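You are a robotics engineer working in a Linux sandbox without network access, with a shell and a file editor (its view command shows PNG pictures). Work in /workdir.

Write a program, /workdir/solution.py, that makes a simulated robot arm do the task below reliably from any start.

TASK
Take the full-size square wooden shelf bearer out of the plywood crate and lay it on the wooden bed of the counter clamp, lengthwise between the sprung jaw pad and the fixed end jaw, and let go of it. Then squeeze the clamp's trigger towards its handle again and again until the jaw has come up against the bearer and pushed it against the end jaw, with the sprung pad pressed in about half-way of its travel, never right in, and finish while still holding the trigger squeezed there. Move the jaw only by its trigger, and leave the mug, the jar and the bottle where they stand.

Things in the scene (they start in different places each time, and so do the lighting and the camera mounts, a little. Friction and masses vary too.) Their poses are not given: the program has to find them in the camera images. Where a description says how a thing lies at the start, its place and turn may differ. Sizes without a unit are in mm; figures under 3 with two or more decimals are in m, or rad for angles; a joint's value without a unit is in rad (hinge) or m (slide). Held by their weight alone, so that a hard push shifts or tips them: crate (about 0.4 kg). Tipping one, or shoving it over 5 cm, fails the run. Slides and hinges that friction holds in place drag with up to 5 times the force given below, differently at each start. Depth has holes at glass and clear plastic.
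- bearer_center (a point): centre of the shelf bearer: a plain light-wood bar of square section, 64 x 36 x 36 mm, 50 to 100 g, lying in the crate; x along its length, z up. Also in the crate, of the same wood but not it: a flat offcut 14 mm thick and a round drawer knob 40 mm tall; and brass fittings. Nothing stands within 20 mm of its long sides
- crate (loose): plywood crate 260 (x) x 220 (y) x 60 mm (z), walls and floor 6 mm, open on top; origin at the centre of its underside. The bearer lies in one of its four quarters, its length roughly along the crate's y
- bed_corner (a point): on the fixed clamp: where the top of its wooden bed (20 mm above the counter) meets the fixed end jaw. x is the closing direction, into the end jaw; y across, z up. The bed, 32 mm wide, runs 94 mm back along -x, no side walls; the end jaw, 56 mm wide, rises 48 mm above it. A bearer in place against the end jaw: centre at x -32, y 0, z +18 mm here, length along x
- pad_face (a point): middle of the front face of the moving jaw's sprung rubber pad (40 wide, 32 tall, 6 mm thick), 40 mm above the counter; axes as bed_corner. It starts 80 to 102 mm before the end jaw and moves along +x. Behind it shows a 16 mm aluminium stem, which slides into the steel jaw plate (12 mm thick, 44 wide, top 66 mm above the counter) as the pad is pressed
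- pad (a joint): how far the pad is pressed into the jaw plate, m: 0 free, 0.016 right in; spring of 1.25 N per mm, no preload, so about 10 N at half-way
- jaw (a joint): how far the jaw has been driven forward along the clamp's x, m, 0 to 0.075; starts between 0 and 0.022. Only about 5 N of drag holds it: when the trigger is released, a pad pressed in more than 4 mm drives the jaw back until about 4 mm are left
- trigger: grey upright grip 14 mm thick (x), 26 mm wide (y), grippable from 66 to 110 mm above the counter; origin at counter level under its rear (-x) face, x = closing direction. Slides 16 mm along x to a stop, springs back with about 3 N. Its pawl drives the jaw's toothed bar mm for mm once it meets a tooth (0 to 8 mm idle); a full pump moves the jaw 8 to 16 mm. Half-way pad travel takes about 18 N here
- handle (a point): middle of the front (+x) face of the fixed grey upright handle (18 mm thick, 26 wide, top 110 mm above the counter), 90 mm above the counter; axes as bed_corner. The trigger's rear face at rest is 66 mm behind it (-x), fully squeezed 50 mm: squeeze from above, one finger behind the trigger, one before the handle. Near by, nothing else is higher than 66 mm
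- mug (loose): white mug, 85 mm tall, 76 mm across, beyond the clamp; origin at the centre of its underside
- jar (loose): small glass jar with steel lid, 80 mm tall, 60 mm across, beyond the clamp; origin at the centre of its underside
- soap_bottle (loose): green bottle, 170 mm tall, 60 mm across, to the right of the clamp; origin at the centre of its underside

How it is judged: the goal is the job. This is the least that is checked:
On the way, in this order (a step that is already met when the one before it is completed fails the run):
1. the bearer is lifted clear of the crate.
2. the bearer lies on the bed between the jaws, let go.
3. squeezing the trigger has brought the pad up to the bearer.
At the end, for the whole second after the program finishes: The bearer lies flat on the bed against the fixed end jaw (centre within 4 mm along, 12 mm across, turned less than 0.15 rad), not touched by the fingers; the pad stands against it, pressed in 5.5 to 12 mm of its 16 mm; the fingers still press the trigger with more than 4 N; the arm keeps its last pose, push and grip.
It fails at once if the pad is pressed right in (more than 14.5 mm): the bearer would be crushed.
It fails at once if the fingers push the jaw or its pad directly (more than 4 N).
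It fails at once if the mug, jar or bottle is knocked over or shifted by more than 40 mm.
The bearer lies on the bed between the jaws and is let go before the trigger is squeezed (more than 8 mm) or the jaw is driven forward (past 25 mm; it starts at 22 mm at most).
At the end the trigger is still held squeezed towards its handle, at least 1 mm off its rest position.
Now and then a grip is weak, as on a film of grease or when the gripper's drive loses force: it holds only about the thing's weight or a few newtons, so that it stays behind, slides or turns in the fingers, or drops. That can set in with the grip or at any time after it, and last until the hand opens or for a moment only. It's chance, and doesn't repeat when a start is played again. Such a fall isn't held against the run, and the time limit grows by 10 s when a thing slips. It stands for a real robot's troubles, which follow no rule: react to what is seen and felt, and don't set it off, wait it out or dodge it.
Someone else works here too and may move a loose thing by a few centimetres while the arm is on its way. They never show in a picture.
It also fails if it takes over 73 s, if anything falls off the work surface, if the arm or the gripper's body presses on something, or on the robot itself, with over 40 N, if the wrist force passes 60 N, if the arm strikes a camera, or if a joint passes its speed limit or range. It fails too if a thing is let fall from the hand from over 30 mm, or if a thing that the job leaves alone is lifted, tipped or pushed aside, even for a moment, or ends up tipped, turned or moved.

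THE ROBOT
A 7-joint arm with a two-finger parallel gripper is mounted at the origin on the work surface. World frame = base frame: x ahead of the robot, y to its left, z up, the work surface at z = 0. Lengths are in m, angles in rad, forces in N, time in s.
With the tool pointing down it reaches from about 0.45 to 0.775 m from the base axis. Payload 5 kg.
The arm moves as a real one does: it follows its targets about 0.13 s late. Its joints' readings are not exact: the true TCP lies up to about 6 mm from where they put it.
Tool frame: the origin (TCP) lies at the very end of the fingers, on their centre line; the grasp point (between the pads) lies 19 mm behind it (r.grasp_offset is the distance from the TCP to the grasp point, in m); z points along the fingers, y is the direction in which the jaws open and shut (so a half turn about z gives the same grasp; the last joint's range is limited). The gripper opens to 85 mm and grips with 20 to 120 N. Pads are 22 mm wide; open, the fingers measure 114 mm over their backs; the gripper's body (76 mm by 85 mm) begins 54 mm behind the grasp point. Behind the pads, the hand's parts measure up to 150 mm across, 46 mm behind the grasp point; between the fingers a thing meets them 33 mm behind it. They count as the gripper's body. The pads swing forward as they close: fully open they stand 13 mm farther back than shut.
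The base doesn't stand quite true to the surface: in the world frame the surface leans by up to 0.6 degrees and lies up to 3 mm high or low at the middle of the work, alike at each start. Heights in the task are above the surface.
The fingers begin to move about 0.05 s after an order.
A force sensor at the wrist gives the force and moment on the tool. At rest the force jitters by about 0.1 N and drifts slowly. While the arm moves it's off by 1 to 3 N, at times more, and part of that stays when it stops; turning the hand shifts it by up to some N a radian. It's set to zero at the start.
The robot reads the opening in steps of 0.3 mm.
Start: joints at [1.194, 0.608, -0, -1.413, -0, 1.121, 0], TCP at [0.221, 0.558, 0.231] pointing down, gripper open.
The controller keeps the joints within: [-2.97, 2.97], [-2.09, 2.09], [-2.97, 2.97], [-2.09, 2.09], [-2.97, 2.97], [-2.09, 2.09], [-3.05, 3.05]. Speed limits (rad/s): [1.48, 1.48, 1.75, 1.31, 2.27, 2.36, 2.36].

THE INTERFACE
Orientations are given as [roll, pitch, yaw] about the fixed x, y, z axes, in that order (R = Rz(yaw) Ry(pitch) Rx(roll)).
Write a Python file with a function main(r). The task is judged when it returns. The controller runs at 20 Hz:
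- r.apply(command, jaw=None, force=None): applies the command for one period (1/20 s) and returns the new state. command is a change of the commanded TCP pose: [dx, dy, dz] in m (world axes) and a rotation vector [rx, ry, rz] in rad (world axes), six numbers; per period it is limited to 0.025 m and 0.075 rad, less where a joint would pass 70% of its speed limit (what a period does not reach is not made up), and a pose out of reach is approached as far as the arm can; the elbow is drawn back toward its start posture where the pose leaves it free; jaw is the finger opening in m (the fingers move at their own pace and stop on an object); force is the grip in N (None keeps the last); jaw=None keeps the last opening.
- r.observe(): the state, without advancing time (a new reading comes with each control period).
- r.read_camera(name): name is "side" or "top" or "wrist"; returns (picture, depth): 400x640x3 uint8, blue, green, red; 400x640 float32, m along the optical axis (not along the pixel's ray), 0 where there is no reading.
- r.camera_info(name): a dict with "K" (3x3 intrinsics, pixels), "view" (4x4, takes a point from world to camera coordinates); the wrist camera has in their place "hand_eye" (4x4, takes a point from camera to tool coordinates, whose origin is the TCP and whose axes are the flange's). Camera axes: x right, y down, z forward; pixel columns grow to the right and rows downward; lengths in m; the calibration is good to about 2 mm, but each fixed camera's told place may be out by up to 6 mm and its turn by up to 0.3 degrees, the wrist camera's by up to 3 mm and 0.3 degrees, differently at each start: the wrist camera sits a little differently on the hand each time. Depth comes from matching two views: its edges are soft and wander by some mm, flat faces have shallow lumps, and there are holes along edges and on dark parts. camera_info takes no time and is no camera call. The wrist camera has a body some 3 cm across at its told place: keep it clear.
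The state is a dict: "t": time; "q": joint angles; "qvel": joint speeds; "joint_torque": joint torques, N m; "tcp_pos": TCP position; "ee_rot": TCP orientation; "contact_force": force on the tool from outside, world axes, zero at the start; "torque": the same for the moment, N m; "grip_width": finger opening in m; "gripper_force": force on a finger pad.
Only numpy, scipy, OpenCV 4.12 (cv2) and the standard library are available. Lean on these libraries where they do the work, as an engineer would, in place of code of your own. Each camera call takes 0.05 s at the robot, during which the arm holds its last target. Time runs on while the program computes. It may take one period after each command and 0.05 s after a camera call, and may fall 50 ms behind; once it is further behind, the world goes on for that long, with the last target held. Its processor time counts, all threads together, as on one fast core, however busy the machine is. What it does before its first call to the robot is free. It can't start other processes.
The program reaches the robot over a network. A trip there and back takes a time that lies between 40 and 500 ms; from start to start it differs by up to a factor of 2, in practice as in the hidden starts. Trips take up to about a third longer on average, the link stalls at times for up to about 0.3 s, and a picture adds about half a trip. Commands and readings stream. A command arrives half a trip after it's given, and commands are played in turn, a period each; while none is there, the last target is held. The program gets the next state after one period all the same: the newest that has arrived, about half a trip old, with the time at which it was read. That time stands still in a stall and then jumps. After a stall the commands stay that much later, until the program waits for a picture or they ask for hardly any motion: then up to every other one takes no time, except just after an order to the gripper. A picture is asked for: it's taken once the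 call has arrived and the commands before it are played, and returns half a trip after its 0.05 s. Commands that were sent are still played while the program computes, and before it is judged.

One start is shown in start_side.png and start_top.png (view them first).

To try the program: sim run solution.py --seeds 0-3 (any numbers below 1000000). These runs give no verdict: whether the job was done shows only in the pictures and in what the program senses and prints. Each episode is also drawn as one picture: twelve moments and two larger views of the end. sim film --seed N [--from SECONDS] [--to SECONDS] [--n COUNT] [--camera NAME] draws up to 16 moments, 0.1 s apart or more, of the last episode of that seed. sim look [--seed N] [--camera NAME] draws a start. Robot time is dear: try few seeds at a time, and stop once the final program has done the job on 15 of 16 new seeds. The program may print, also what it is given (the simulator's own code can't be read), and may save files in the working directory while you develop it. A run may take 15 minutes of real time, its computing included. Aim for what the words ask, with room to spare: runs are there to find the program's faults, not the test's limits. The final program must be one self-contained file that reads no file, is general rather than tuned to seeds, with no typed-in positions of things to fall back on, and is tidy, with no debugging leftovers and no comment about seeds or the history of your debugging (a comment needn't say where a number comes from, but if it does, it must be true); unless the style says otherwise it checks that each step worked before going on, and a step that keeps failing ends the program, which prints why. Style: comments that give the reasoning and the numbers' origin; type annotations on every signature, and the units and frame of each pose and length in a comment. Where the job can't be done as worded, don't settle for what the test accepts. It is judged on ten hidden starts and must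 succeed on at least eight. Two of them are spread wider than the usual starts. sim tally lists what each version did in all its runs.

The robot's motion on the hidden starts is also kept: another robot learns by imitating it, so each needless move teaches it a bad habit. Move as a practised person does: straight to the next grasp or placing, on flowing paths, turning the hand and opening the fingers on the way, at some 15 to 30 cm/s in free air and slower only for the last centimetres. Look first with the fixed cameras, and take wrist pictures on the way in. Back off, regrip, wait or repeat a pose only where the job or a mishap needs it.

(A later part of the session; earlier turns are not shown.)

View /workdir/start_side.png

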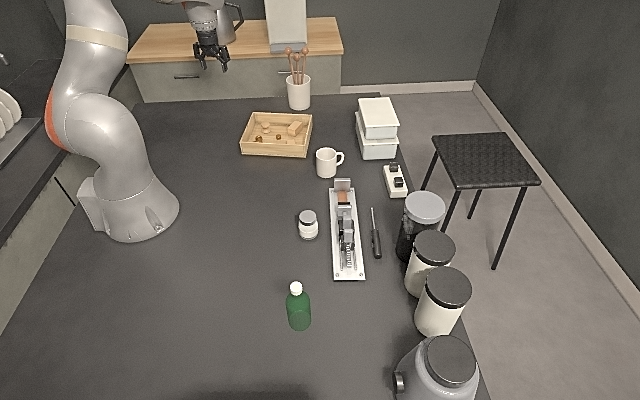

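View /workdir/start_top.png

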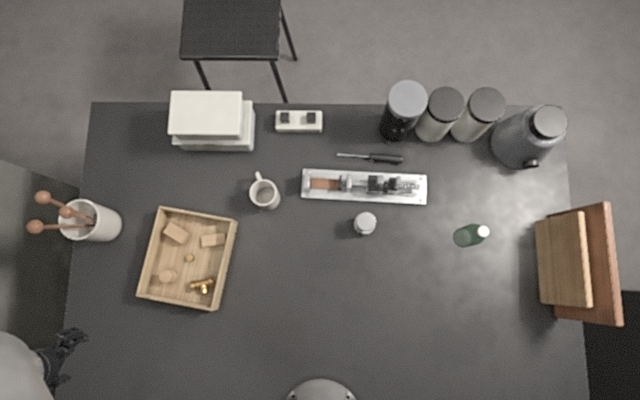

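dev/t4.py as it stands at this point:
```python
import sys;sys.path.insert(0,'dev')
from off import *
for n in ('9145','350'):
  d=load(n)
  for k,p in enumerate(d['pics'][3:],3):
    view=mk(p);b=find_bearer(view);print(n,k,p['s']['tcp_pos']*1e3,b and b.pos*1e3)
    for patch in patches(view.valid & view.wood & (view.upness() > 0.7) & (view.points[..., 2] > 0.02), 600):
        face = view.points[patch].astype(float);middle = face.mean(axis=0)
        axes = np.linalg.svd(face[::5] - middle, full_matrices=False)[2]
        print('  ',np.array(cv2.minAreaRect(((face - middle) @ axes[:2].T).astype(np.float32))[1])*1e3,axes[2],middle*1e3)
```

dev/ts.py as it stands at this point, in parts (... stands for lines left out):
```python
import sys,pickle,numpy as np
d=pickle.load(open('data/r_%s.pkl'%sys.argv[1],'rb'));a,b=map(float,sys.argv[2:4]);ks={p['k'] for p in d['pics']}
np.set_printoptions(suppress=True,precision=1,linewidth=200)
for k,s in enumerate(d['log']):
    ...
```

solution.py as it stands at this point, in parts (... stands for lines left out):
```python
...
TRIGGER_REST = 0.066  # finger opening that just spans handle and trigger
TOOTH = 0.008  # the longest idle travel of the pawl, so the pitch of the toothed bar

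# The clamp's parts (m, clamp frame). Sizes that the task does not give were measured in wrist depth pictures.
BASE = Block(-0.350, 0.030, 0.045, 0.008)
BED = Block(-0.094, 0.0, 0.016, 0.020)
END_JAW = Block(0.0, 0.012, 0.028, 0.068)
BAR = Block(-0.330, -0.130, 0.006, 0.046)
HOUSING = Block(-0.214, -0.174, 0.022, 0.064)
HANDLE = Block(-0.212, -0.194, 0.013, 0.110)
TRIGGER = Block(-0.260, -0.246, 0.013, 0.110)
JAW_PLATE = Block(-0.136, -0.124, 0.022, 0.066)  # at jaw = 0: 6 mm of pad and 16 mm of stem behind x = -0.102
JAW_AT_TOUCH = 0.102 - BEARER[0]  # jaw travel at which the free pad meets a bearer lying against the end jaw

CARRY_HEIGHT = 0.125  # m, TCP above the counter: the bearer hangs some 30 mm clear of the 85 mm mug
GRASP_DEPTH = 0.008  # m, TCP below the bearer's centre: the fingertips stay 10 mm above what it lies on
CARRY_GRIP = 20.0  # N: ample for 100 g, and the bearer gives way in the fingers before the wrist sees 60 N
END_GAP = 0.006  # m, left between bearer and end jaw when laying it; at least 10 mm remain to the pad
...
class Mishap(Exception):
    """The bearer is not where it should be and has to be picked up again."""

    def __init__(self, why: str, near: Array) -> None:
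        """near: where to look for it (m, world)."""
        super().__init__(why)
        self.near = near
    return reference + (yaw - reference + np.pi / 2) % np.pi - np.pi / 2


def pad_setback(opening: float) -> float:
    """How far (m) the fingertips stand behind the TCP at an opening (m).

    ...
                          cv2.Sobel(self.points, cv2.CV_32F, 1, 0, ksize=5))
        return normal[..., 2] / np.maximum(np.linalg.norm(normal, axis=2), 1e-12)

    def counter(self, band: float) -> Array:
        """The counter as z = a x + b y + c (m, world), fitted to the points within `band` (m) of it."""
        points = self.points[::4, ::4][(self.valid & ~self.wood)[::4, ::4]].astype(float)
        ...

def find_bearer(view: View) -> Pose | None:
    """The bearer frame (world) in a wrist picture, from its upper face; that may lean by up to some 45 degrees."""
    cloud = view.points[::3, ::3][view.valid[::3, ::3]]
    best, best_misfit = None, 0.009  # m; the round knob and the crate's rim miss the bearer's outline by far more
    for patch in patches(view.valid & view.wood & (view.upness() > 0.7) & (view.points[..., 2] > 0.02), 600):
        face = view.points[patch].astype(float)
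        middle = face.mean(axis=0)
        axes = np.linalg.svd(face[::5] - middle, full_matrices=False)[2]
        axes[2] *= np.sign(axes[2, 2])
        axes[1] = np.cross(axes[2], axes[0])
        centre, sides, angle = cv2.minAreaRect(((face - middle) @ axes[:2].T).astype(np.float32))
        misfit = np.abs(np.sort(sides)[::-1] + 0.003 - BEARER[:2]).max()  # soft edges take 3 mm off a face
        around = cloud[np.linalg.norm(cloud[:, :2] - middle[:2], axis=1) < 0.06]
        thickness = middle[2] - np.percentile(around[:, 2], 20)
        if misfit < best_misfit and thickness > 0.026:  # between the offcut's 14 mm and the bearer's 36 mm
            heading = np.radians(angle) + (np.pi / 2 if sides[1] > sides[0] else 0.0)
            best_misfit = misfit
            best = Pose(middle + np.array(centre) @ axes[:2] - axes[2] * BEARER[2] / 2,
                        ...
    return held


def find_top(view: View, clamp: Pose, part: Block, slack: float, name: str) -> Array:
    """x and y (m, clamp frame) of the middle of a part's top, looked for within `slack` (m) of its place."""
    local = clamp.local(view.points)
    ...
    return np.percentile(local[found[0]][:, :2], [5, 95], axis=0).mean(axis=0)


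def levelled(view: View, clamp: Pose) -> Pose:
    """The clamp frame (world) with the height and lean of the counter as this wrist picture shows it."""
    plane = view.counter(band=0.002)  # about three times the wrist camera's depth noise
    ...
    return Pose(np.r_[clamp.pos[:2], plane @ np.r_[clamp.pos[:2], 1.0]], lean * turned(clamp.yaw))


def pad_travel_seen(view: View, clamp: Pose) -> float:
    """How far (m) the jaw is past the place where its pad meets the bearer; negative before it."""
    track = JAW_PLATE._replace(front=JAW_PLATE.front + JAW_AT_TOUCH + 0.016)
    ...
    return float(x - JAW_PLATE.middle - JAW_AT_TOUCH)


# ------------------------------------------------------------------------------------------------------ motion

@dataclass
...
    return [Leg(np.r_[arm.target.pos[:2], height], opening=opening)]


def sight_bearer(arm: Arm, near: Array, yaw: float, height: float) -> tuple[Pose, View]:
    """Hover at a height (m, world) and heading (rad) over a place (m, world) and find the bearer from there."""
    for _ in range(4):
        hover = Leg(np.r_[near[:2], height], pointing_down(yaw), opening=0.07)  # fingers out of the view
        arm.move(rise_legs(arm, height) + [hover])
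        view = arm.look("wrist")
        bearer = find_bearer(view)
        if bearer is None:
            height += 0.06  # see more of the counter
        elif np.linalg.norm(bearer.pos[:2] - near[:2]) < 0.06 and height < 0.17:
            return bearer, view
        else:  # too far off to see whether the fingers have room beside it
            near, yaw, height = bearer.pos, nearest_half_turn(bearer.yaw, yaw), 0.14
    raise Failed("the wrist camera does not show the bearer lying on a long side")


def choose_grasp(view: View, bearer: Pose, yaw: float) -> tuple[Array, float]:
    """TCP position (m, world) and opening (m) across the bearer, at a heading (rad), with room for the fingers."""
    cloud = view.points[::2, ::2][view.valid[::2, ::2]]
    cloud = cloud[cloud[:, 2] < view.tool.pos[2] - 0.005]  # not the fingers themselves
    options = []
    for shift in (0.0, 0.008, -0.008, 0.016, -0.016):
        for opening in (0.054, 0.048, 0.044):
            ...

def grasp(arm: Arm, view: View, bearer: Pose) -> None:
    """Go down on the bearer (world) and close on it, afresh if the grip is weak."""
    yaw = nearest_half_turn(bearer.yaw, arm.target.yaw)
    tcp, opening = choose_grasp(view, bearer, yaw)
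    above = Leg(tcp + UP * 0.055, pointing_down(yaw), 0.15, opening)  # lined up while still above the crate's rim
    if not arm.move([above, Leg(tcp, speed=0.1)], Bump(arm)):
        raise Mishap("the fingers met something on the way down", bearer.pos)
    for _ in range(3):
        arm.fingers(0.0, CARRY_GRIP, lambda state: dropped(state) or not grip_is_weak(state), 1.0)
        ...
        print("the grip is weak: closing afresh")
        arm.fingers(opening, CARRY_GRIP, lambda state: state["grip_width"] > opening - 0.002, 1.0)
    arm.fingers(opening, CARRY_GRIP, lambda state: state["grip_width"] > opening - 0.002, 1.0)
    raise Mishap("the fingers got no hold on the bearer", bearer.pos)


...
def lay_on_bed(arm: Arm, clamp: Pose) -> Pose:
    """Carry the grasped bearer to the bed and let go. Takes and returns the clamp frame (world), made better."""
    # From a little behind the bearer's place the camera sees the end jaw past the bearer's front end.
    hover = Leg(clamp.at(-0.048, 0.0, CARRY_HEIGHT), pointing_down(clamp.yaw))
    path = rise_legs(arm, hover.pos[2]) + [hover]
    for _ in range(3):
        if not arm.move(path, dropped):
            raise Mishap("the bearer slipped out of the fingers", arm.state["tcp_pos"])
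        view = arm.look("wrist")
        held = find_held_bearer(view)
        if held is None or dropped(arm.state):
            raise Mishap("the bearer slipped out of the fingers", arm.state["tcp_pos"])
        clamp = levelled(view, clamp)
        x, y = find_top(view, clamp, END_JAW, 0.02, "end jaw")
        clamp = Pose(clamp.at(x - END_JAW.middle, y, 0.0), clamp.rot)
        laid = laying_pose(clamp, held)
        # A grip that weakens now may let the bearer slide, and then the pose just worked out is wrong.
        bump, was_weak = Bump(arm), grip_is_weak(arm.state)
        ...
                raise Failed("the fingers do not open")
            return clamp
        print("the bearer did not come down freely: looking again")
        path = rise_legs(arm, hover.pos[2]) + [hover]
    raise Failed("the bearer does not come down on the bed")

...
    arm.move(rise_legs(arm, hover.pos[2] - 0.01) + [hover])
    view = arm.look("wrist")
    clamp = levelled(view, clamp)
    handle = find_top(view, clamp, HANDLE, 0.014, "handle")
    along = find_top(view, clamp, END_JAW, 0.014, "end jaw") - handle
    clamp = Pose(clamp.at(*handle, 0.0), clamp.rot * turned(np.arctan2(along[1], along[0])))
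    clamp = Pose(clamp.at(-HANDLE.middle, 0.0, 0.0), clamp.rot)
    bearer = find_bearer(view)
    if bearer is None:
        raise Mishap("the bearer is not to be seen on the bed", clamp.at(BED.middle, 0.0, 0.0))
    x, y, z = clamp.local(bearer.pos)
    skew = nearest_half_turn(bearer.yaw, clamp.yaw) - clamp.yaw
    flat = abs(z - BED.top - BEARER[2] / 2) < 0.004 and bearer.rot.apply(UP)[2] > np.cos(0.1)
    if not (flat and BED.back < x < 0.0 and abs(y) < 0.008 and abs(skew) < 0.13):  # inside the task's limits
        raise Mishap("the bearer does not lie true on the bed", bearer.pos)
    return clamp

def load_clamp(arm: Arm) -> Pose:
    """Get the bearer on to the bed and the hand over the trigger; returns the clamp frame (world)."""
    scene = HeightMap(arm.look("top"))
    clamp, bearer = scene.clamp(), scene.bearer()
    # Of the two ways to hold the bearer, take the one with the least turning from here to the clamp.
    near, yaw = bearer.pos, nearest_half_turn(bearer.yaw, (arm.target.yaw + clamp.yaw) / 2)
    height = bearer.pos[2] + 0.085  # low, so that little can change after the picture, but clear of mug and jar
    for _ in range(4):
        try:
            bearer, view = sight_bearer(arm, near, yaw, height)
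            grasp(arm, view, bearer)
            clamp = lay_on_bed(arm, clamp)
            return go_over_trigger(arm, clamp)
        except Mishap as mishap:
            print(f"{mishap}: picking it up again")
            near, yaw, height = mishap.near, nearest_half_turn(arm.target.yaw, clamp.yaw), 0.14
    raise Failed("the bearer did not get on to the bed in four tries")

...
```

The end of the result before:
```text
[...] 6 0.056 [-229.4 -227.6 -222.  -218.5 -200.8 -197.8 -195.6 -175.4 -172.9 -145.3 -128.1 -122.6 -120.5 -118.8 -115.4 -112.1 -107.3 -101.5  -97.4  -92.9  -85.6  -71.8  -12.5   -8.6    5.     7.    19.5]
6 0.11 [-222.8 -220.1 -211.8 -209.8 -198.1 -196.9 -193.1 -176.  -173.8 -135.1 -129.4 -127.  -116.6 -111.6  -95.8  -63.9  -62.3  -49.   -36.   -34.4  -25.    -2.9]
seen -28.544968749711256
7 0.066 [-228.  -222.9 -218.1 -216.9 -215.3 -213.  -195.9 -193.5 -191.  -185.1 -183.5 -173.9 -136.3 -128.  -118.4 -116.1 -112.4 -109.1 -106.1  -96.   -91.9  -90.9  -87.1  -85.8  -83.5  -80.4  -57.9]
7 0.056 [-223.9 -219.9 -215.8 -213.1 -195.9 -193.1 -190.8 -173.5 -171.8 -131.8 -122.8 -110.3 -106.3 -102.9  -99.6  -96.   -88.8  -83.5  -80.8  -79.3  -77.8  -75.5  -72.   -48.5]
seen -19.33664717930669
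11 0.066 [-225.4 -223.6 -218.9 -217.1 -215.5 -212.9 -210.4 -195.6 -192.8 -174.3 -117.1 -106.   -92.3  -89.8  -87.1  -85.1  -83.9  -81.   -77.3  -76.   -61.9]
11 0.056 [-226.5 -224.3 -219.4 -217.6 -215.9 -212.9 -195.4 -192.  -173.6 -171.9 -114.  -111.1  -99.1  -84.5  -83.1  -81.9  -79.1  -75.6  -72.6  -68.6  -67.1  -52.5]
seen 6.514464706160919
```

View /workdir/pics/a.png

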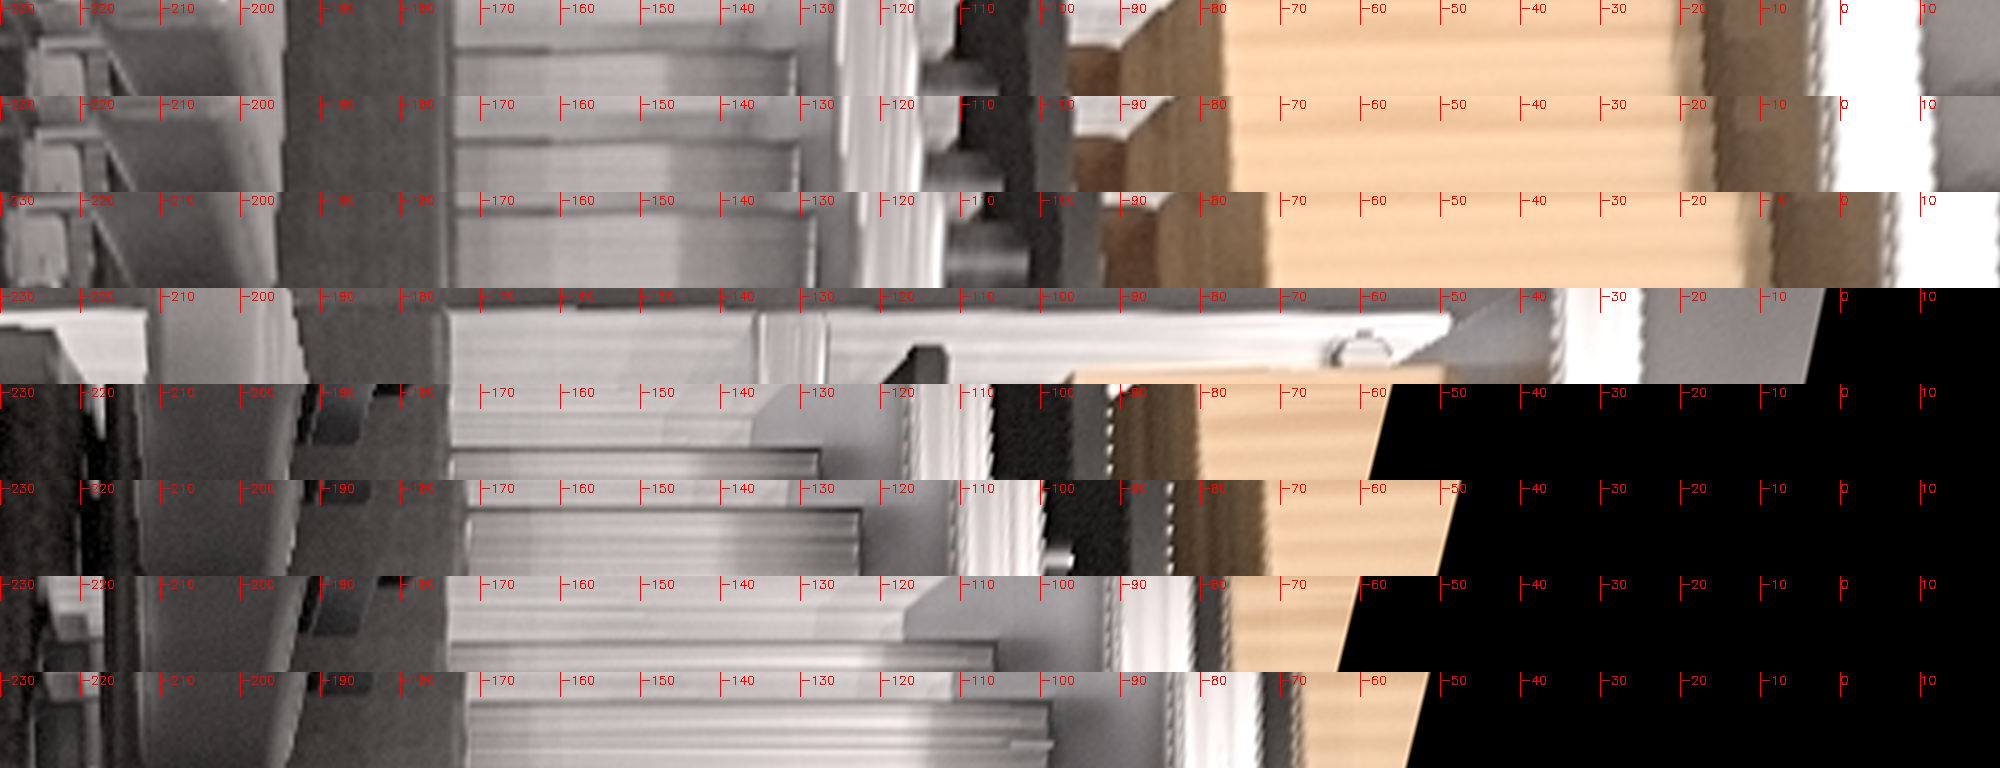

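```bash
cd /workdir; python3 - <<'E'
s=open('solution.py').read()
def rep(a,b):
    global s
    assert s.count(a)==1,a
    s=s.replace(a,b)
rep("Block(-0.214, -0.174,","Block(-0.211, -0.171,");rep("Block(-0.212, -0.194,","Block(-0.209, -0.191,");rep("Block(-0.260, -0.246,","Block(-0.257, -0.243,")
rep("were measured in wrist depth pictures","were measured in wrist pictures")
rep('''near: Array) -> None:
        """near: where to look for it (m, world)."""''','''near: Pose) -> None:
        """near: the bearer's likely place and heading (world)."""''')
rep('''def pad_setback(''','''def wrapped(angle: float) -> float:
    """The same angle (rad) between -pi and pi."""
    return (angle + np.pi) % (2 * np.pi) - np.pi


def grasp_yaw(bearer: Pose, preferred: float) -> float:
    """Tool heading (rad) along a bearer (world): of the two, the nearer to `preferred` that the wrist can reach."""
    bearing = np.arctan2(bearer.pos[1], bearer.pos[0])  # the heading at which the last joint is at zero
    # 1.35 rad and a quarter turn stay inside that joint's 3.05 rad.
    return nearest_half_turn(bearer.yaw, bearing + np.clip(wrapped(preferred - bearing), -1.35, 1.35))


def pad_setback(''')
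rep('''    def counter(self, band''','''    def below_hand(self) -> Array:
        """A thinned cloud (m, world) without the fingers and the smear of false depth around their outline."""
        hand = (self.valid & (self.points[..., 2] > self.tool.pos[2] - 0.005)).astype(np.uint8)
        clear = self.valid & (cv2.dilate(hand, np.ones((21, 21), np.uint8)) == 0)
        return self.points[::2, ::2][clear[::2, ::2]]

    def counter(self, band''')
rep('''    cloud = view.points[::3, ::3][view.valid[::3, ::3]]
    best, best_misfit = None, 0.009  # m; the round knob and the crate's rim miss the bearer's outline by far more
''','''    cloud = view.below_hand()
    best, best_misfit = None, 0.008  # m; the round knob and the crate's rim miss the bearer's outline by far more
''')
rep('''        centre, sides, angle = cv2.minAreaRect(((face - middle) @ axes[:2].T).astype(np.float32))
        misfit = np.abs(np.sort(sides)[::-1] + 0.003 - BEARER[:2]).max()  # soft edges take 3 mm off a face
        around = cloud[np.linalg.norm(cloud[:, :2] - middle[:2], axis=1) < 0.06]
        thickness = middle[2] - np.percentile(around[:, 2], 20)
        if misfit < best_misfit and thickness > 0.026:  # between the offcut's 14 mm and the bearer's 36 mm
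''','''        spread = (face - middle) @ axes.T
        centre, sides, angle = cv2.minAreaRect(spread[:, :2].astype(np.float32))
        # Soft edges take some 3 mm off a face. Length counts less: on the bed the face runs into the end jaw.
        misfit = np.abs((np.sort(sides)[::-1] + 0.003 - BEARER[:2]) * [0.6, 1.0]).max()
        flat = np.median(np.abs(spread[:, 2])) < 0.001  # unlike the brass fittings, which have the hue of wood
        around = cloud[np.linalg.norm(cloud[:, :2] - middle[:2], axis=1) < 0.06, 2]
        # The offcut's top is 14 mm above the crate's floor and 20 mm above the counter; the bearer is 36 mm thick.
        thick = len(around) > 0 and middle[2] - np.percentile(around, 20) > 0.027
        if misfit < best_misfit and flat and thick:
''')
a=s.index("def find_top(");b=s.index("def levelled(")
s=s[:a]+'''def find_top(view: View, clamp: Pose, part: Block, slack: tuple[float, float]) -> Array | None:
    """x and y (m, clamp frame) of the middle of a part's top; None unless nearly all of it shows.

    slack: how far (m) along x and y it may be from its place.
    """
    local = clamp.local(view.points)
    size = np.array([part.front - part.back, 2 * part.half_width])
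    near = np.all(np.abs(local[..., :2] - [part.middle, 0.0]) < size / 2 + slack, axis=2)
    for patch in patches(view.valid & near & (np.abs(local[..., 2] - part.top) < 0.004), 200):
        low, high = np.percentile(local[patch][:, :2], [5, 95], axis=0)
        if np.all(high - low > 0.65 * size):  # these percentiles span about 0.9 of a whole face
            return (low + high) / 2
    return None


'''+s[b:]
a=s.index("def pad_travel_seen(");b=s.index("# ------------------------------------------------------------------------------------------------------ motion")
s=s[:a]+'''def pad_travel_seen(arm: Arm, clamp: Pose) -> float:
    """How far (m) the jaw is past the place where its pad meets the bearer; negative before it."""
    half_track = (JAW_AT_TOUCH + 0.016) / 2  # from the jaw right back to the pad right in
    for _ in range(3):
        plate = find_top(arm.look("wrist"), clamp, JAW_PLATE.moved(half_track), (half_track + 0.006, 0.008))
        if plate is not None:
            return float(plate[0] - JAW_PLATE.middle - JAW_AT_TOUCH)
    raise Failed("the wrist camera does not show the jaw plate")


'''.replace("XX","")+s[b:] if False else s[:a]+s[b:]
rep('''def sight_bearer(arm: Arm, near: Array, yaw: float, height: float) -> tuple[Pose, View]:
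    """Hover at a height (m, world) and heading (rad) over a place (m, world) and find the bearer from there."""
    for _ in range(4):
        hover = Leg(np.r_[near[:2], height], pointing_down(yaw), opening=0.07)  # fingers out of the view
''','''def sight_bearer(arm: Arm, near: Pose, height: float, clamp_yaw: float) -> tuple[Pose, View]:
    """Hover at a height (m, world) over the bearer's likely pose (world) and find its true one from there."""
    for _ in range(4):
        # Of the two ways to hold the bearer, take the one with the least turning from here to the clamp.
        yaw = grasp_yaw(near, clamp_yaw + wrapped(arm.target.yaw - clamp_yaw) / 2)
        hover = Leg(np.r_[near.pos[:2], height], pointing_down(yaw), opening=0.07)  # fingers out of the view
''')
rep("bearer.pos[:2] - near[:2]) < 0.06 and height < 0.17","bearer.pos[:2] - near.pos[:2]) < 0.06 and height < 0.17")
rep("near, yaw, height = bearer.pos, nearest_half_turn(bearer.yaw, yaw), 0.14","near, height = bearer, SEARCH_HEIGHT")
rep("GRASP_DEPTH =","SEARCH_HEIGHT = 0.14  # m, world: TCP when looking for a lost bearer, clear of the clamp's 110 mm grips\nGRASP_DEPTH =")
rep('''    cloud = view.points[::2, ::2][view.valid[::2, ::2]]
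    cloud = cloud[cloud[:, 2] < view.tool.pos[2] - 0.005]  # not the fingers themselves
''','''    cloud = view.below_hand()
''')
rep("yaw = nearest_half_turn(bearer.yaw, arm.target.yaw)","yaw = grasp_yaw(bearer, arm.target.yaw)")
s=s.replace('on the way down", bearer.pos)','on the way down", bearer)').replace('on the bearer", bearer.pos)','on the bearer", bearer)').replace('on the bed", bearer.pos)','on the bed", bearer)')
s=s.replace('fingers", arm.state["tcp_pos"])','fingers", arm.measured())')
rep('on the bed", clamp.at(BED.middle, 0.0, 0.0))','on the bed", Pose(clamp.at(BED.middle, 0.0, 0.0), clamp.rot))')
rep('''    hover = Leg(clamp.at(-0.048, 0.0, CARRY_HEIGHT), pointing_down(clamp.yaw))
    path = rise_legs(arm, hover.pos[2]) + [hover]
    for _ in range(3):
        if not arm.move(path, dropped):''','''    hover = Leg(clamp.at(-0.052, 0.0, CARRY_HEIGHT), pointing_down(clamp.yaw))
    for _ in range(4):
        if not arm.move(rise_legs(arm, hover.pos[2]) + [hover], dropped):''')
rep('''        x, y = find_top(view, clamp, END_JAW, 0.02, "end jaw")
        clamp = Pose(clamp.at(x - END_JAW.middle, y, 0.0), clamp.rot)
''','''        end_jaw = find_top(view, clamp, END_JAW, (0.025, 0.025))
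        if end_jaw is None:  # hidden by a bearer that sticks out further than usual
            hover.pos = hover.pos - clamp.rot.apply([0.025, 0.0, 0.0])
            continue
        clamp = Pose(clamp.at(end_jaw[0] - END_JAW.middle, end_jaw[1], 0.0), clamp.rot)
''')
rep('''        path = rise_legs(arm, hover.pos[2]) + [hover]
    raise Failed("the bearer does not come down on the bed")''','''    raise Failed("the end jaw does not show, or the bearer does not come down on the bed")''')
rep('''    handle = find_top(view, clamp, HANDLE, 0.014, "handle")
    along = find_top(view, clamp, END_JAW, 0.014, "end jaw") - handle
''','''    handle, end_jaw = (find_top(view, clamp, part, (0.014, 0.02)) for part in (HANDLE, END_JAW))
    if handle is None:
        raise Failed("the wrist camera does not show the clamp's handle")
    along = np.array([1.0, 0.0]) if end_jaw is None else end_jaw - handle
''')
rep('''    clamp, bearer = scene.clamp(), scene.bearer()
    # Of the two ways to hold the bearer, take the one with the least turning from here to the clamp.
    near, yaw = bearer.pos, nearest_half_turn(bearer.yaw, (arm.target.yaw + clamp.yaw) / 2)
    height = bearer.pos[2]''','''    clamp, near = scene.clamp(), scene.bearer()
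    height = near.pos[2]''')
rep("sight_bearer(arm, near, yaw, height)","sight_bearer(arm, near, height, clamp.yaw)")
rep("near, yaw, height = mishap.near, nearest_half_turn(arm.target.yaw, clamp.yaw), 0.14","near, height = mishap.near, SEARCH_HEIGHT")
a=s.index("def pump(");b=s.index("def main(")
s=s[:a]+'''def pad_travel_seen(arm: Arm, clamp: Pose) -> float:
    """How far (m) a picture shows the jaw past the place where its pad meets the bearer; negative before it."""
    half_track = (JAW_AT_TOUCH + 0.016) / 2  # from the jaw right back to the pad right in
    for _ in range(3):
        plate = find_top(arm.look("wrist"), clamp, JAW_PLATE.moved(half_track), (half_track + 0.006, 0.008))
        if plate is not None:
            return float(plate[0] - JAW_PLATE.middle - JAW_AT_TOUCH)
    raise Failed("the wrist camera does not show the jaw plate")


def pump(arm: Arm, clamp: Pose) -> float:
    """Pump until the pad is half-way in and keep hold of the trigger; returns the pad's travel (m).

    The link is too slow to stop a squeeze by feel, so each one is sized beforehand and checked at its end.
    """
    trigger = Trigger(arm, clamp)
    drag = 0.0  # N at the trigger while the jaw runs free; 0 until it has been felt
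    goal = SQUEEZED  # the first stroke is safe: the pad starts at least 16 mm short of being pressed
    for _ in range(18):  # six strokes close the widest gap; the rest is for trimming and weak grips
        trigger.go(goal, 0.025 if goal == SQUEEZED else 0.018)
        seen, force, imbalance = pad_travel_seen(arm, clamp), trigger.force(), trigger.imbalance()
        print("w %.1f %.1f seen %.1f felt %.1f F %.1f imb %.1f Fz %.1f" % (goal*1e3, arm.state["grip_width"]*1e3, seen*1e3, (force-drag)/1.25, force, imbalance, arm.state["contact_force"][2])) #DEV
        gave_way = arm.state["grip_width"] > goal + 0.0015 and arm.state["gripper_force"] < trigger.grip - 5.0
        if gave_way or (goal == SQUEEZED and force < 4.5):  # a full stroke always drives the jaw
            print("the grip on the trigger is weak: taking hold afresh")
            trigger.go(0.076, 0.05)
            goal = max(SQUEEZED, TRIGGER_REST - max(PAD_GOAL - seen, 0.002))  # the pawl may now bite at once
            continue
        if goal == SQUEEZED and (drag == 0.0 or seen < -0.003):
            drag = max(drag, force - PAD_SPRING * max(seen, 0.0))
            # With this grip the fingers stall at 12 mm of pad travel, whatever else goes wrong.
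            trigger.grip = max(20.0, drag + PAD_SPRING * 0.012)
        felt = (force - drag) / PAD_SPRING if drag > 0.0 else 0.0
        if felt < 0.0015:  # the pad is free, or the pawl has not met its tooth
            travel = seen
        elif abs(felt - seen) < 0.003:
            travel = 0.7 * felt + 0.3 * seen  # the force is the finer measure
        else:
            travel = max(felt, seen)  # when in doubt, spare the bearer
        if travel > PAD_GOAL - PAD_TOLERANCE and felt > 0.004:
            return travel
        if travel > 0.012:
            raise Failed("the jaw has closed without pressing on the bearer")
        short = max(PAD_GOAL - travel, 0.0012)
        if goal > SQUEEZED:
            goal = max(SQUEEZED, goal - short)
        else:
            trigger.go(RELEASED, 0.05)
            trigger.handle_x += np.clip(imbalance / 8000.0, -0.001, 0.001)  # the hand yields 1 mm to about 8 N
            # The pawl takes the next tooth, so one pitch before a stroke's end the jaw is where it was just now.
            goal = max(SQUEEZED, SQUEEZED + TOOTH - short)
    raise Failed("the pad does not come half-way in")


'''+s[b:]
open('solution.py','w').write(s)
E
python3 dev/t4.py | grep -v '^  '
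cat > dev/pk.py <<'E'
import sys,pickle,numpy as np
np.set_printoptions(suppress=True,precision=1,linewidth=200)
for n in sys.argv[1:]:
    L=pickle.load(open('data/r_%s.pkl'%n,'rb'))['log'];F=np.array([np.linalg.norm(s['contact_force']) for s in L]);k=F.argmax();print(n,L[k]['t'],L[k]['contact_force'],L[k]['grip_width'])
E
python3 dev/pk.py 1689; python3 dev/ts.py 1689 20.8 29.7 | cut -c1-75
```

```text
9145 3 [431.1 -89.3 152. ] [478.4  60.1  41. ]
9145 4 [477.6  49.5 140. ] [480.1  56.8  40.7]
9145 5 [477.7  49.5 199.7] [480.   56.7  41.1]
9145 6 [477.7  49.5 259.7] [480.   56.   40.7]
9145 7 [477.7  49.5 319.8] [479.3  56.   40.2]
350 3 [ 589.9 -242.1  156.8] [581.  -88.4  44.1]
350 4 [580.5 -98.7 140. ] [581.  -90.5  44.5]
350 5 [580.5 -98.6 199.7] [579.5 -91.1  45.4]
350 6 [580.5 -98.6 259.7] [578.9 -92.4  45.5]
350 7 [580.5 -98.6 319.8] [579.9 -90.9  46. ]
1689 28.5083 [-0.6 27.4 28.7] 0.055080000000000004
* 20.90 cj 80.0 w 79.9 Fg 0.0 [-0.5 -0.5  0.2] [ 586.2 -159.9  155.5] [-0.1
  20.95 cj 80.0 w 79.9 Fg 0.0 [-0.2 -0.3  0.1] [ 586.2 -159.9  155.6] [-0.6
  21.01 cj 80.0 w 79.9 Fg 0.0 [0.  0.2 0.4] [ 586.2 -160.   155.5] [-1.6 -4
  21.06 cj 80.0 w 79.9 Fg 0.0 [-0.   0.8  0.8] [ 586.1 -160.4  155.1] [-3. 
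  21.11 cj 80.0 w 79.9 Fg 0.0 [-0.1  1.   1.1] [ 585.7 -161.6  154.1] [ -4.
  21.15 cj 80.0 w 79.9 Fg 0.0 [-0.5  0.4  0.6] [ 585.  -163.4  152.6] [ -5.
  21.19 cj 80.0 w 79.9 Fg 0.0 [-0.7  1.   0.8] [ 584.1 -165.8  150.6] [ -6.
  21.25 cj 80.0 w 79.9 Fg 0.0 [-0.7  1.3  0.4] [ 582.5 -170.3  146.9] [ -6.
  21.31 cj 80.0 w 79.9 Fg 0.0 [-0.4  1.3  0.6] [ 580.5 -175.9  142.2] [ -5.
  21.36 cj 80.0 w 79.9 Fg 0.0 [-1.   0.1  0.8] [ 578.7 -180.7  137.6] [ -4.
  21.40 cj 80.0 w 79.9 Fg 0.0 [-0.7 -1.  -0.6] [ 577.3 -184.4  133.6] [ -3.
  21.46 cj 80.0 w 79.9 Fg 0.0 [-0.8 -1.5 -0. ] [ 575.8 -188.4  128.1] [ -1.
  21.51 cj 80.0 w 79.9 Fg 0.0 [ 0.1 -0.9  0.1] [ 574.9 -190.7  123.4] [ -0.
  21.56 cj 80.0 w 79.9 Fg 0.0 [-0.6 -0.7 -0.2] [ 574.5 -191.9  118.7] [ -0.
  21.60 cj 80.0 w 79.9 Fg 0.0 [-1.  -0.6  0.2] [ 574.3 -192.4  114.8] [ -0.
  21.66 cj 80.0 w 79.9 Fg 0.0 [-1.  -0.2  0.8] [ 574.2 -192.6  109.1] [ -0.
  21.71 cj 80.0 w 79.9 Fg 0.0 [-0.9 -0.6  0.8] [ 574.2 -192.7  104.2] [ -0.
  21.76 cj 80.0 w 79.9 Fg 0.0 [-0.2 -0.8  0.3] [ 574.1 -192.8   99.2] [ -0.
  21.81 cj 80.0 w 79.9 Fg 0.0 [-0.2 -1.  -0.5] [ 574.1 -192.8   94.2] [ -0.
  21.85 cj 80.0 w 79.9 Fg 0.0 [ 0.2 -1.1 -0.2] [ 574.1 -192.8   90.2] [ -0.
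  21.91 cj 80.0 w 79.9 Fg 0.0 [ 0.2 -0.6  0.6] [ 574.1 -192.8   85. ] [  0.
  21.96 cj 80.0 w 79.9 Fg 0.0 [-0.4 -0.8 -0.4] [ 574.  -192.8   81.2] [ 0. 
  22.01 cj 80.0 w 79.9 Fg 0.0 [ 0.3 -0.5 -0.3] [ 574.  -192.7   78.1] [ 0.1
  22.06 cj 80.0 w 79.9 Fg 0.0 [ 0.3 -0.5 -0.3] [ 574.  -192.7   76. ] [ 0.1
  22.10 cj 80.0 w 79.9 Fg 0.0 [-0.2 -0.4 -0.2] [ 574.  -192.7   74.8] [ 0.1
  22.14 cj 79.9 w 79.9 Fg 0.0 [-0.4 -0.2  0. ] [ 574.  -192.7   74.1] [ 0.1
  22.20 cj 79.6 w 79.9 Fg 0.0 [-0.4 -0.1  0.1] [ 574.  -192.7   73.6] [ 0.1
  22.25 cj 79.0 w 79.9 Fg 0.0 [-0.2 -0.2  0.1] [ 574.1 -192.8   73.6] [ 0. 
  22.29 cj 78.0 w 79.7 Fg 0.0 [-0.2  0.   0.1] [ 574.1 -192.8   73.6] [ 0. 
  22.35 cj 76.6 w 79.1 Fg 0.0 [-0.2 -0.1 -0. ] [ 574.  -192.7   73.9] [ 0. 
  22.39 cj 75.0 w 78.3 Fg 0.0 [ 0.  -0.3  0.2] [ 574.1 -192.7   74.2] [0. 0
  22.46 cj 73.3 w 76.7 Fg 0.0 [-0.4 -0.4  0.3] [ 574.1 -192.8   74.8] [-0. 
  22.51 cj 71.5 w 75.1 Fg 0.0 [-0.3 -0.2  0.1] [ 574.1 -192.8   75.3] [-0. 
  22.56 cj 69.8 w 73.4 Fg 0.0 [-0.2 -0.3 -0. ] [ 574.1 -192.7   75.9] [-0. 
  22.61 cj 68.1 w 71.8 Fg 0.0 [-0.3 -0.5  0.2] [ 574.1 -192.7   76.4] [0.2 
  22.66 cj 66.4 w 69.9 Fg 0.0 [-0.2 -0.4 -0.1] [ 574.1 -192.7   76.9] [0.4 
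  22.71 cj 64.6 w 68.3 Fg 0.0 [-0.5 -0.4  0.2] [ 574.1 -192.6   77.4] [0.6 
  22.75 cj 62.9 w 66.7 Fg 1.1 [-1.2 -2.9  0.8] [ 574.1 -192.4   77.8] [0.7 
  22.81 cj 61.2 w 64.8 Fg 1.3 [-1.3 -3.   0.3] [ 574.3 -191.8   78.3] [0.8 
  22.86 cj 59.5 w 63.2 Fg 1.4 [-1.6 -2.7  0.6] [ 574.5 -191.1   78.8] [0.8 
  22.90 cj 57.7 w 61.6 Fg 1.4 [-1.7 -3.1  2.5] [ 574.6 -190.5   79.1] [0.9 
  22.96 cj 56.0 w 59.9 Fg 11.0 [-3.7 -9.7 -2.9] [ 574.8 -189.8   79.6] [0.8
  23.01 cj 54.4 w 58.0 Fg 8.7 [-2.9 -8.3  0.1] [ 575. -189.   80.] [0.8 3.1
  23.06 cj 53.0 w 56.4 Fg 9.4 [-2.8 -7.5  1.8] [ 575.2 -188.2   80.4] [0.7 
  23.11 cj 52.0 w 54.8 Fg 10.0 [-3.2 -6.7  3.9] [ 575.4 -187.5   80.7] [0.5
  23.15 cj 51.4 w 53.5 Fg 12.2 [-3.7 -2.5  6.8] [ 575.5 -187.    80.9] [0.4
  23.19 cj 51.1 w 52.7 Fg 14.4 [-4.   1.3  7.1] [ 575.6 -186.6   81.1] [0.3
  23.26 cj 51.0 w 51.8 Fg 12.5 [-3.9 -3.8  7.5] [ 575.7 -186.    81.3] [ 0.
  23.30 cj 51.0 w 51.3 Fg 13.3 [-3.8 -2.7  7.9] [ 575.8 -185.9   81.4] [ 0.
  23.36 cj 51.0 w 51.3 Fg 13.1 [-3.5 -3.6  6.9] [ 575.8 -185.8   81.4] [ 0.
* 23.57 cj 51.0 w 51.3 Fg 13.1 [-3.3 -4.3  6.1] [ 575.8 -185.8   81.4] [-0.
  23.62 cj 51.0 w 51.3 Fg 13.0 [-3.3 -4.   6.2] [ 575.8 -185.8   81.4] [-0.
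  23.66 cj 52.1 w 51.3 Fg 13.7 [-3.6 -1.9  8.8] [ 575.8 -185.9   81.4] [-0.
  23.71 cj 55.0 w 51.3 Fg 16.0 [-4.4  4.7 16.9] [ 575.8 -186.    81.3] [-1.
  23.76 cj 58.0 w 52.1 Fg 7.4 [-0.5  8.9 12.4] [ 575.7 -186.4   81.1] [-1.4
  23.82 cj 61.0 w 54.5 Fg 3.7 [-1.  -0.8  5.4] [ 575.5 -187.5   80.4] [-1.5
  23.87 cj 64.0 w 57.5 Fg 0.9 [-0.  -0.2  1.7] [ 575.1 -188.9   79.7] [-1.1
  23.92 cj 66.9 w 60.5 Fg 0.5 [-0.7 -1.1  1.4] [ 574.8 -190.3   79. ] [-0.7
  23.95 cj 68.0 w 62.4 Fg 0.0 [ 1.   0.2 -0.2] [ 574.6 -191.    78.6] [-0.6
  24.01 cj 68.0 w 66.2 Fg 0.0 [-0.3 -0.7 -0.4] [ 574.2 -192.2   77.8] [-0.2
  24.07 cj 68.0 w 67.8 Fg 0.0 [-0.4 -0.4 -0.2] [ 574.1 -192.6   77.5] [-0.1
  24.12 cj 67.8 w 68.0 Fg 0.0 [-0.1  0.   0.1] [ 574.  -192.7   77.4] [-0.1
  24.17 cj 67.1 w 68.0 Fg 0.0 [-0.1 -0.  -0. ] [ 574.  -192.9   77.4] [0.2 
  24.21 cj 65.9 w 67.8 Fg 0.0 [-0.3 -0.2  0.2] [ 574.  -192.9   77.4] [0.4 
  24.24 cj 64.4 w 67.5 Fg 0.0 [-0.2 -0.3  0.2] [ 574.  -192.9   77.6] [0.6 
  24.31 cj 62.7 w 66.2 Fg 1.0 [-1.2 -2.6  1. ] [ 574.1 -192.6   78. ] [0.7 
  24.37 cj 61.1 w 64.5 Fg 1.3 [-1.5 -2.9  0.6] [ 574.2 -192.    78.4] [0.7 
  24.41 cj 59.5 w 63.2 Fg 1.7 [-1.6 -2.4  2.5] [ 574.4 -191.4   78.7] [0.8 
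  24.46 cj 57.9 w 61.6 Fg 2.4 [-1.5 -0.5  3.5] [ 574.5 -190.7   79.1] [0.8 
  24.51 cj 56.3 w 59.9 Fg 3.4 [-1.9 -1.1  3.6] [ 574.7 -189.9   79.5] [0.8 
  24.57 cj 54.6 w 58.3 Fg 10.2 [-1.6 -6.1  0.2] [ 574.9 -189.1   80. ] [0.8
  24.61 cj 53.1 w 57.0 Fg 12.3 [-2.5 -1.3  2.4] [ 575.1 -188.5   80.3] [0.7
  24.66 cj 51.9 w 55.4 Fg 12.8 [-2.5 -0.8  3.8] [ 575.3 -187.8   80.6] [0.5
  24.71 cj 51.2 w 53.7 Fg 13.6 [-3.3  0.5  6.1] [ 575.5 -187.1   80.9] [0.3
  24.77 cj 51.0 w 52.4 Fg 12.9 [-3.3 -1.7  7.6] [ 575.6 -186.3   81.2] [0.2
  24.82 cj 51.0 w 51.6 Fg 13.8 [-3.7 -0.9  8.4] [ 575.7 -186.    81.3] [ 0.
  24.87 cj 51.0 w 51.3 Fg 14.2 [-3.7 -1.4  7.6] [ 575.8 -185.9   81.4] [ 0.
* 25.06 cj 51.0 w 51.3 Fg 14.1 [-3.1 -2.1  6.5] [ 575.8 -185.9   81.4] [-0.
  25.06 cj 51.0 w 51.3 Fg 14.1 [-3.1 -2.1  6.5] [ 575.8 -185.9   81.4] [-0.
  25.06 cj 52.1 w 51.3 Fg 14.1 [-3.1 -2.1  6.5] [ 575.8 -185.9   81.4] [-0.
  25.22 cj 55.0 w 51.3 Fg 15.7 [-3.3  2.6 11.5] [ 575.8 -186.    81.3] [-1.
  25.27 cj 58.0 w 51.3 Fg 16.1 [-3.5  3.6 12.8] [ 575.8 -186.    81.3] [-1.
  25.32 cj 61.0 w 51.3 Fg 18.9 [-4.7 11.3 22. ] [ 575.7 -186.1   81.3] [-1.
  25.37 cj 64.0 w 52.1 Fg 11.6 [-1.3 19.  20.7] [ 575.7 -186.6   80.9] [-1.
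  25.43 cj 66.9 w 54.8 Fg 14.3 [-1.3 22.5 25.3] [ 575.4 -188.    80.2] [-1.
  25.46 cj 68.0 w 57.5 Fg 4.4 [-0.8  4.3  6.8] [ 575.1 -189.    79.7] [-1.1
  25.52 cj 68.0 w 60.8 Fg 9.4 [-0.2 13.3 16.5] [ 574.7 -190.7   78.9] [-0.7
  25.57 cj 68.0 w 64.0 Fg 0.7 [-0.7 -0.8  0.9] [ 574.3 -192.    78.1] [-0.4
  25.62 cj 67.8 w 66.7 Fg 0.5 [-0.8 -2.7  0.2] [ 574.1 -192.7   77.6] [-0.1
  25.67 cj 67.1 w 68.0 Fg 0.0 [-0.2 -0.2  0.1] [ 574.  -192.9   77.4] [0.1 
  25.72 cj 65.9 w 68.0 Fg 0.0 [-0.2 -0.3  0.3] [ 574.  -193.    77.3] [0.4 
  25.77 cj 64.4 w 68.0 Fg 0.0 [-0.4 -0.3 -0. ] [ 573.9 -193.1   77.4] [0.6 
  25.82 cj 62.7 w 67.8 Fg 0.0 [-0.3 -0.2 -0.2] [ 573.9 -193.1   77.5] [0.8 
  25.88 cj 61.1 w 67.2 Fg 0.0 [-0.3 -0.6 -0. ] [ 574.  -192.9   77.8] [0.9 
  25.93 cj 59.5 w 65.9 Fg 1.3 [-0.4 -2.9 -2.5] [ 574.1 -192.5   78.2] [1. 4
  25.98 cj 57.9 w 64.5 Fg 1.3 [-0.8 -3.5 -2.6] [ 574.2 -191.9   78.6] [1.1 
  26.02 cj 56.3 w 62.9 Fg 1.4 [-1.2 -2.9 -0.9] [ 574.4 -191.2   78.9] [1.1 
  26.07 cj 54.6 w 61.3 Fg 1.4 [-1.3 -2.8 -0.8] [ 574.6 -190.5   79.3] [1.1 
  26.12 cj 53.1 w 59.7 Fg 5.8 [-2.4 -8.8 -2.4] [ 574.8 -189.7   79.7] [1.  
  26.17 cj 51.9 w 58.3 Fg 10.1 [-2.3 -9.1 -4.3] [ 574.9 -189.1   80. ] [0.8
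  26.23 cj 51.2 w 56.4 Fg 9.8 [ -2.6 -10.3  -5.8] [ 575.2 -188.2   80.4] [0
  26.27 cj 51.0 w 55.1 Fg 10.7 [-3.3 -7.7 -2.2] [ 575.3 -187.5   80.7] [0.4
  26.32 cj 51.0 w 53.5 Fg 12.1 [-3.4 -5.3  0.8] [ 575.5 -186.8   81. ] [0.2
  26.37 cj 51.0 w 52.1 Fg 13.8 [-3.6 -2.5  3.2] [ 575.7 -186.3   81.2] [ 0.
* 26.70 cj 51.0 w 51.3 Fg 14.8 [-3.3 -0.9  6.7] [ 575.7 -186.    81.4] [-0.
  26.76 cj 51.0 w 51.3 Fg 14.6 [-3.3 -1.3  7. ] [ 575.7 -186.    81.4] [-0.
  26.80 cj 52.1 w 51.3 Fg 15.3 [-3.7  0.8  9.6] [ 575.7 -186.1   81.4] [-0.
  26.86 cj 55.0 w 51.3 Fg 19.3 [-4.4 11.6 21.7] [ 575.7 -186.2   81.3] [-1.
  26.91 cj 58.0 w 52.1 Fg 11.9 [-1.  19.4 21. ] [ 575.7 -186.7   81. ] [-1.
  26.95 cj 61.0 w 54.3 Fg 1.0 [-1.2 -0.5  0.3] [ 575.6 -187.3   80.5] [-1.6
  27.00 cj 64.0 w 57.0 Fg 0.2 [-1.4 -0.1 -0.9] [ 575.2 -188.7   79.9] [-1.3
  27.06 cj 66.9 w 60.5 Fg 6.5 [0.1 5.2 9.4] [ 574.7 -190.5   79. ] [-0.8 -2
  27.11 cj 68.0 w 63.5 Fg 0.0 [-0.5 -0.7 -0.3] [ 574.4 -191.7   78.3] [-0.5
  27.15 cj 68.0 w 66.2 Fg 0.0 [-0.6 -0.9 -0.6] [ 574.2 -192.5   77.8] [-0.2
  27.20 cj 68.0 w 67.8 Fg 0.0 [-0.4 -0.5 -0.4] [ 574.  -193.    77.5] [-0.1
  27.26 cj 67.8 w 68.0 Fg 0.0 [-0.4  0.1  0. ] [ 573.9 -193.1   77.4] [-0. 
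  27.30 cj 67.1 w 68.0 Fg 0.0 [-0.3 -0.2  0. ] [ 573.9 -193.2   77.4] [0.2 
  27.36 cj 65.9 w 67.8 Fg 0.0 [-0.3  0.1 -0.3] [ 573.9 -193.2   77.5] [0.4 
  27.41 cj 64.4 w 67.2 Fg 0.0 [-0.6 -0.4  0. ] [ 573.9 -193.1   77.7] [0.6 
  27.46 cj 62.7 w 66.2 Fg 1.2 [-1.  -3.  -1.8] [ 574.1 -192.7   78. ] [0.7 
  27.51 cj 61.1 w 64.5 Fg 1.6 [-1.2 -1.5  0. ] [ 574.2 -192.2   78.4] [0.7 
  27.55 cj 59.5 w 63.2 Fg 3.0 [-2.   1.3  3.1] [ 574.3 -191.6   78.8] [0.8 
  27.60 cj 57.9 w 61.6 Fg 3.1 [-2.1  1.2  3. ] [ 574.5 -190.8   79.2] [0.8 
  27.65 cj 56.3 w 59.9 Fg 4.3 [-2.6  0.8  3.4] [ 574.7 -190.    79.5] [0.8 
  27.71 cj 54.6 w 58.3 Fg 12.2 [-1.9 -5.1  1.1] [ 574.9 -189.2   80. ] [0.7
  27.76 cj 53.1 w 56.7 Fg 13.8 [-2.4 -5.1  1.9] [ 575.1 -188.5   80.3] [0.6
  27.80 cj 51.9 w 55.4 Fg 17.7 [-2.4 -0.8  4.8] [ 575.2 -187.9   80.6] [0.5
  27.86 cj 51.2 w 53.7 Fg 18.6 [-3.2 -2.9  5.6] [ 575.5 -187.    81. ] [0.3
  27.91 cj 51.0 w 52.4 Fg 21.4 [-3.5 -0.9  8.1] [ 575.6 -186.5   81.2] [0.1
  27.95 cj 51.0 w 51.8 Fg 23.7 [-3.4  1.5 10. ] [ 575.7 -186.2   81.3] [ 0.
  28.01 cj 51.0 w 51.6 Fg 23.8 [-3.3 -0.2  7.7] [ 575.7 -186.1   81.4] [ 0.
* 28.21 cj 51.0 w 51.6 Fg 23.4 [-3.4 -1.5  7. ] [ 575.7 -186.1   81.4] [-0.
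  28.25 cj 51.0 w 51.6 Fg 23.3 [-3.4 -1.8  6.9] [ 575.7 -186.1   81.4] [-0.
  28.30 cj 52.1 w 51.6 Fg 24.1 [-3.6  0.7  9.6] [ 575.7 -186.2   81.4] [-0.
  28.35 cj 55.0 w 51.6 Fg 27.2 [-4.   9.1 19.4] [ 575.7 -186.3   81.3] [-1.
  28.36 cj 58.0 w 51.6 Fg 27.9 [-4.4 11.2 21.6] [ 575.7 -186.3   81.3] [-1.
  28.46 cj 61.0 w 54.8 Fg 14.0 [-1.5 20.3 24.3] [ 575.4 -188.    80.4] [-1.
  28.51 cj 64.0 w 55.1 Fg 15.9 [-0.6 27.4 28.7] [ 575.4 -188.2   80.2] [-1.
  28.55 cj 66.9 w 57.2 Fg 3.9 [1. 4. 5.] [ 575.3 -188.8   79.8] [-1.3 -4.4 
  28.61 cj 68.0 w 60.5 Fg 9.1 [ 1.4  9.2 11.8] [ 574.8 -190.6   79. ] [-0.9
  28.65 cj 68.0 w 63.2 Fg 0.0 [-0.7 -1.4 -0.7] [ 574.6 -191.5   78.5] [-0.7
  28.71 cj 68.0 w 66.4 Fg 0.0 [ 0.  -1.  -0.2] [ 574.1 -192.7   77.8] [-0.3
  28.76 cj 67.8 w 67.8 Fg 0.0 [-0.3 -0.2 -0.2] [ 574.  -193.1   77.5] [-0.1
  28.80 cj 67.3 w 68.0 Fg 0.0 [-0.2 -0.3  0.1] [ 573.9 -193.2   77.4] [0.1 
  28.86 cj 66.3 w 68.0 Fg 0.0 [-0.2 -0.2  0.1] [ 573.9 -193.3   77.3] [0.2 
  28.91 cj 65.1 w 67.8 Fg 0.0 [-0.4 -0.1  0.2] [ 573.9 -193.3   77.4] [0.4 
  28.95 cj 63.9 w 67.5 Fg 0.0 [-0.3 -0.4  0.1] [ 573.9 -193.3   77.6] [0.5 
  29.00 cj 62.7 w 66.4 Fg 0.0 [-0.2 -0.4  0.1] [ 574.  -193.    77.8] [0.6 
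  29.06 cj 61.6 w 65.3 Fg 1.9 [-0.4 -0.5 -0.8] [ 574.1 -192.6   78.2] [0.6 
  29.10 cj 60.4 w 64.3 Fg 2.6 [-0.7  2.2  2. ] [ 574.2 -192.2   78.5] [0.7 
  29.16 cj 59.2 w 62.9 Fg 2.1 [-0.6 -0.6  0.9] [ 574.4 -191.4   78.8] [0.6 
  29.21 cj 58.0 w 61.8 Fg 2.2 [-1.  -1.   1.3] [ 574.5 -190.9   79.1] [0.5 
  29.26 cj 57.0 w 60.5 Fg 3.4 [-1.4 -1.8  1.9] [ 574.7 -190.3   79.4] [0.4 
  29.30 cj 56.5 w 59.7 Fg 21.4 [-2.9 -3.4  2.9] [ 574.7 -190.    79.7] [0.3
  29.36 cj 56.3 w 58.6 Fg 22.7 [-2.2 -2.6  4.1] [ 574.9 -189.5   79.9] [0.2
  29.41 cj 56.3 w 57.5 Fg 25.0 [-2.7 -0.7  6.3] [ 575.  -189.    80.1] [0.1
  29.45 cj 56.3 w 57.0 Fg 26.8 [-2.5  1.6  8.4] [ 575.  -188.8   80.2] [ 0.
```

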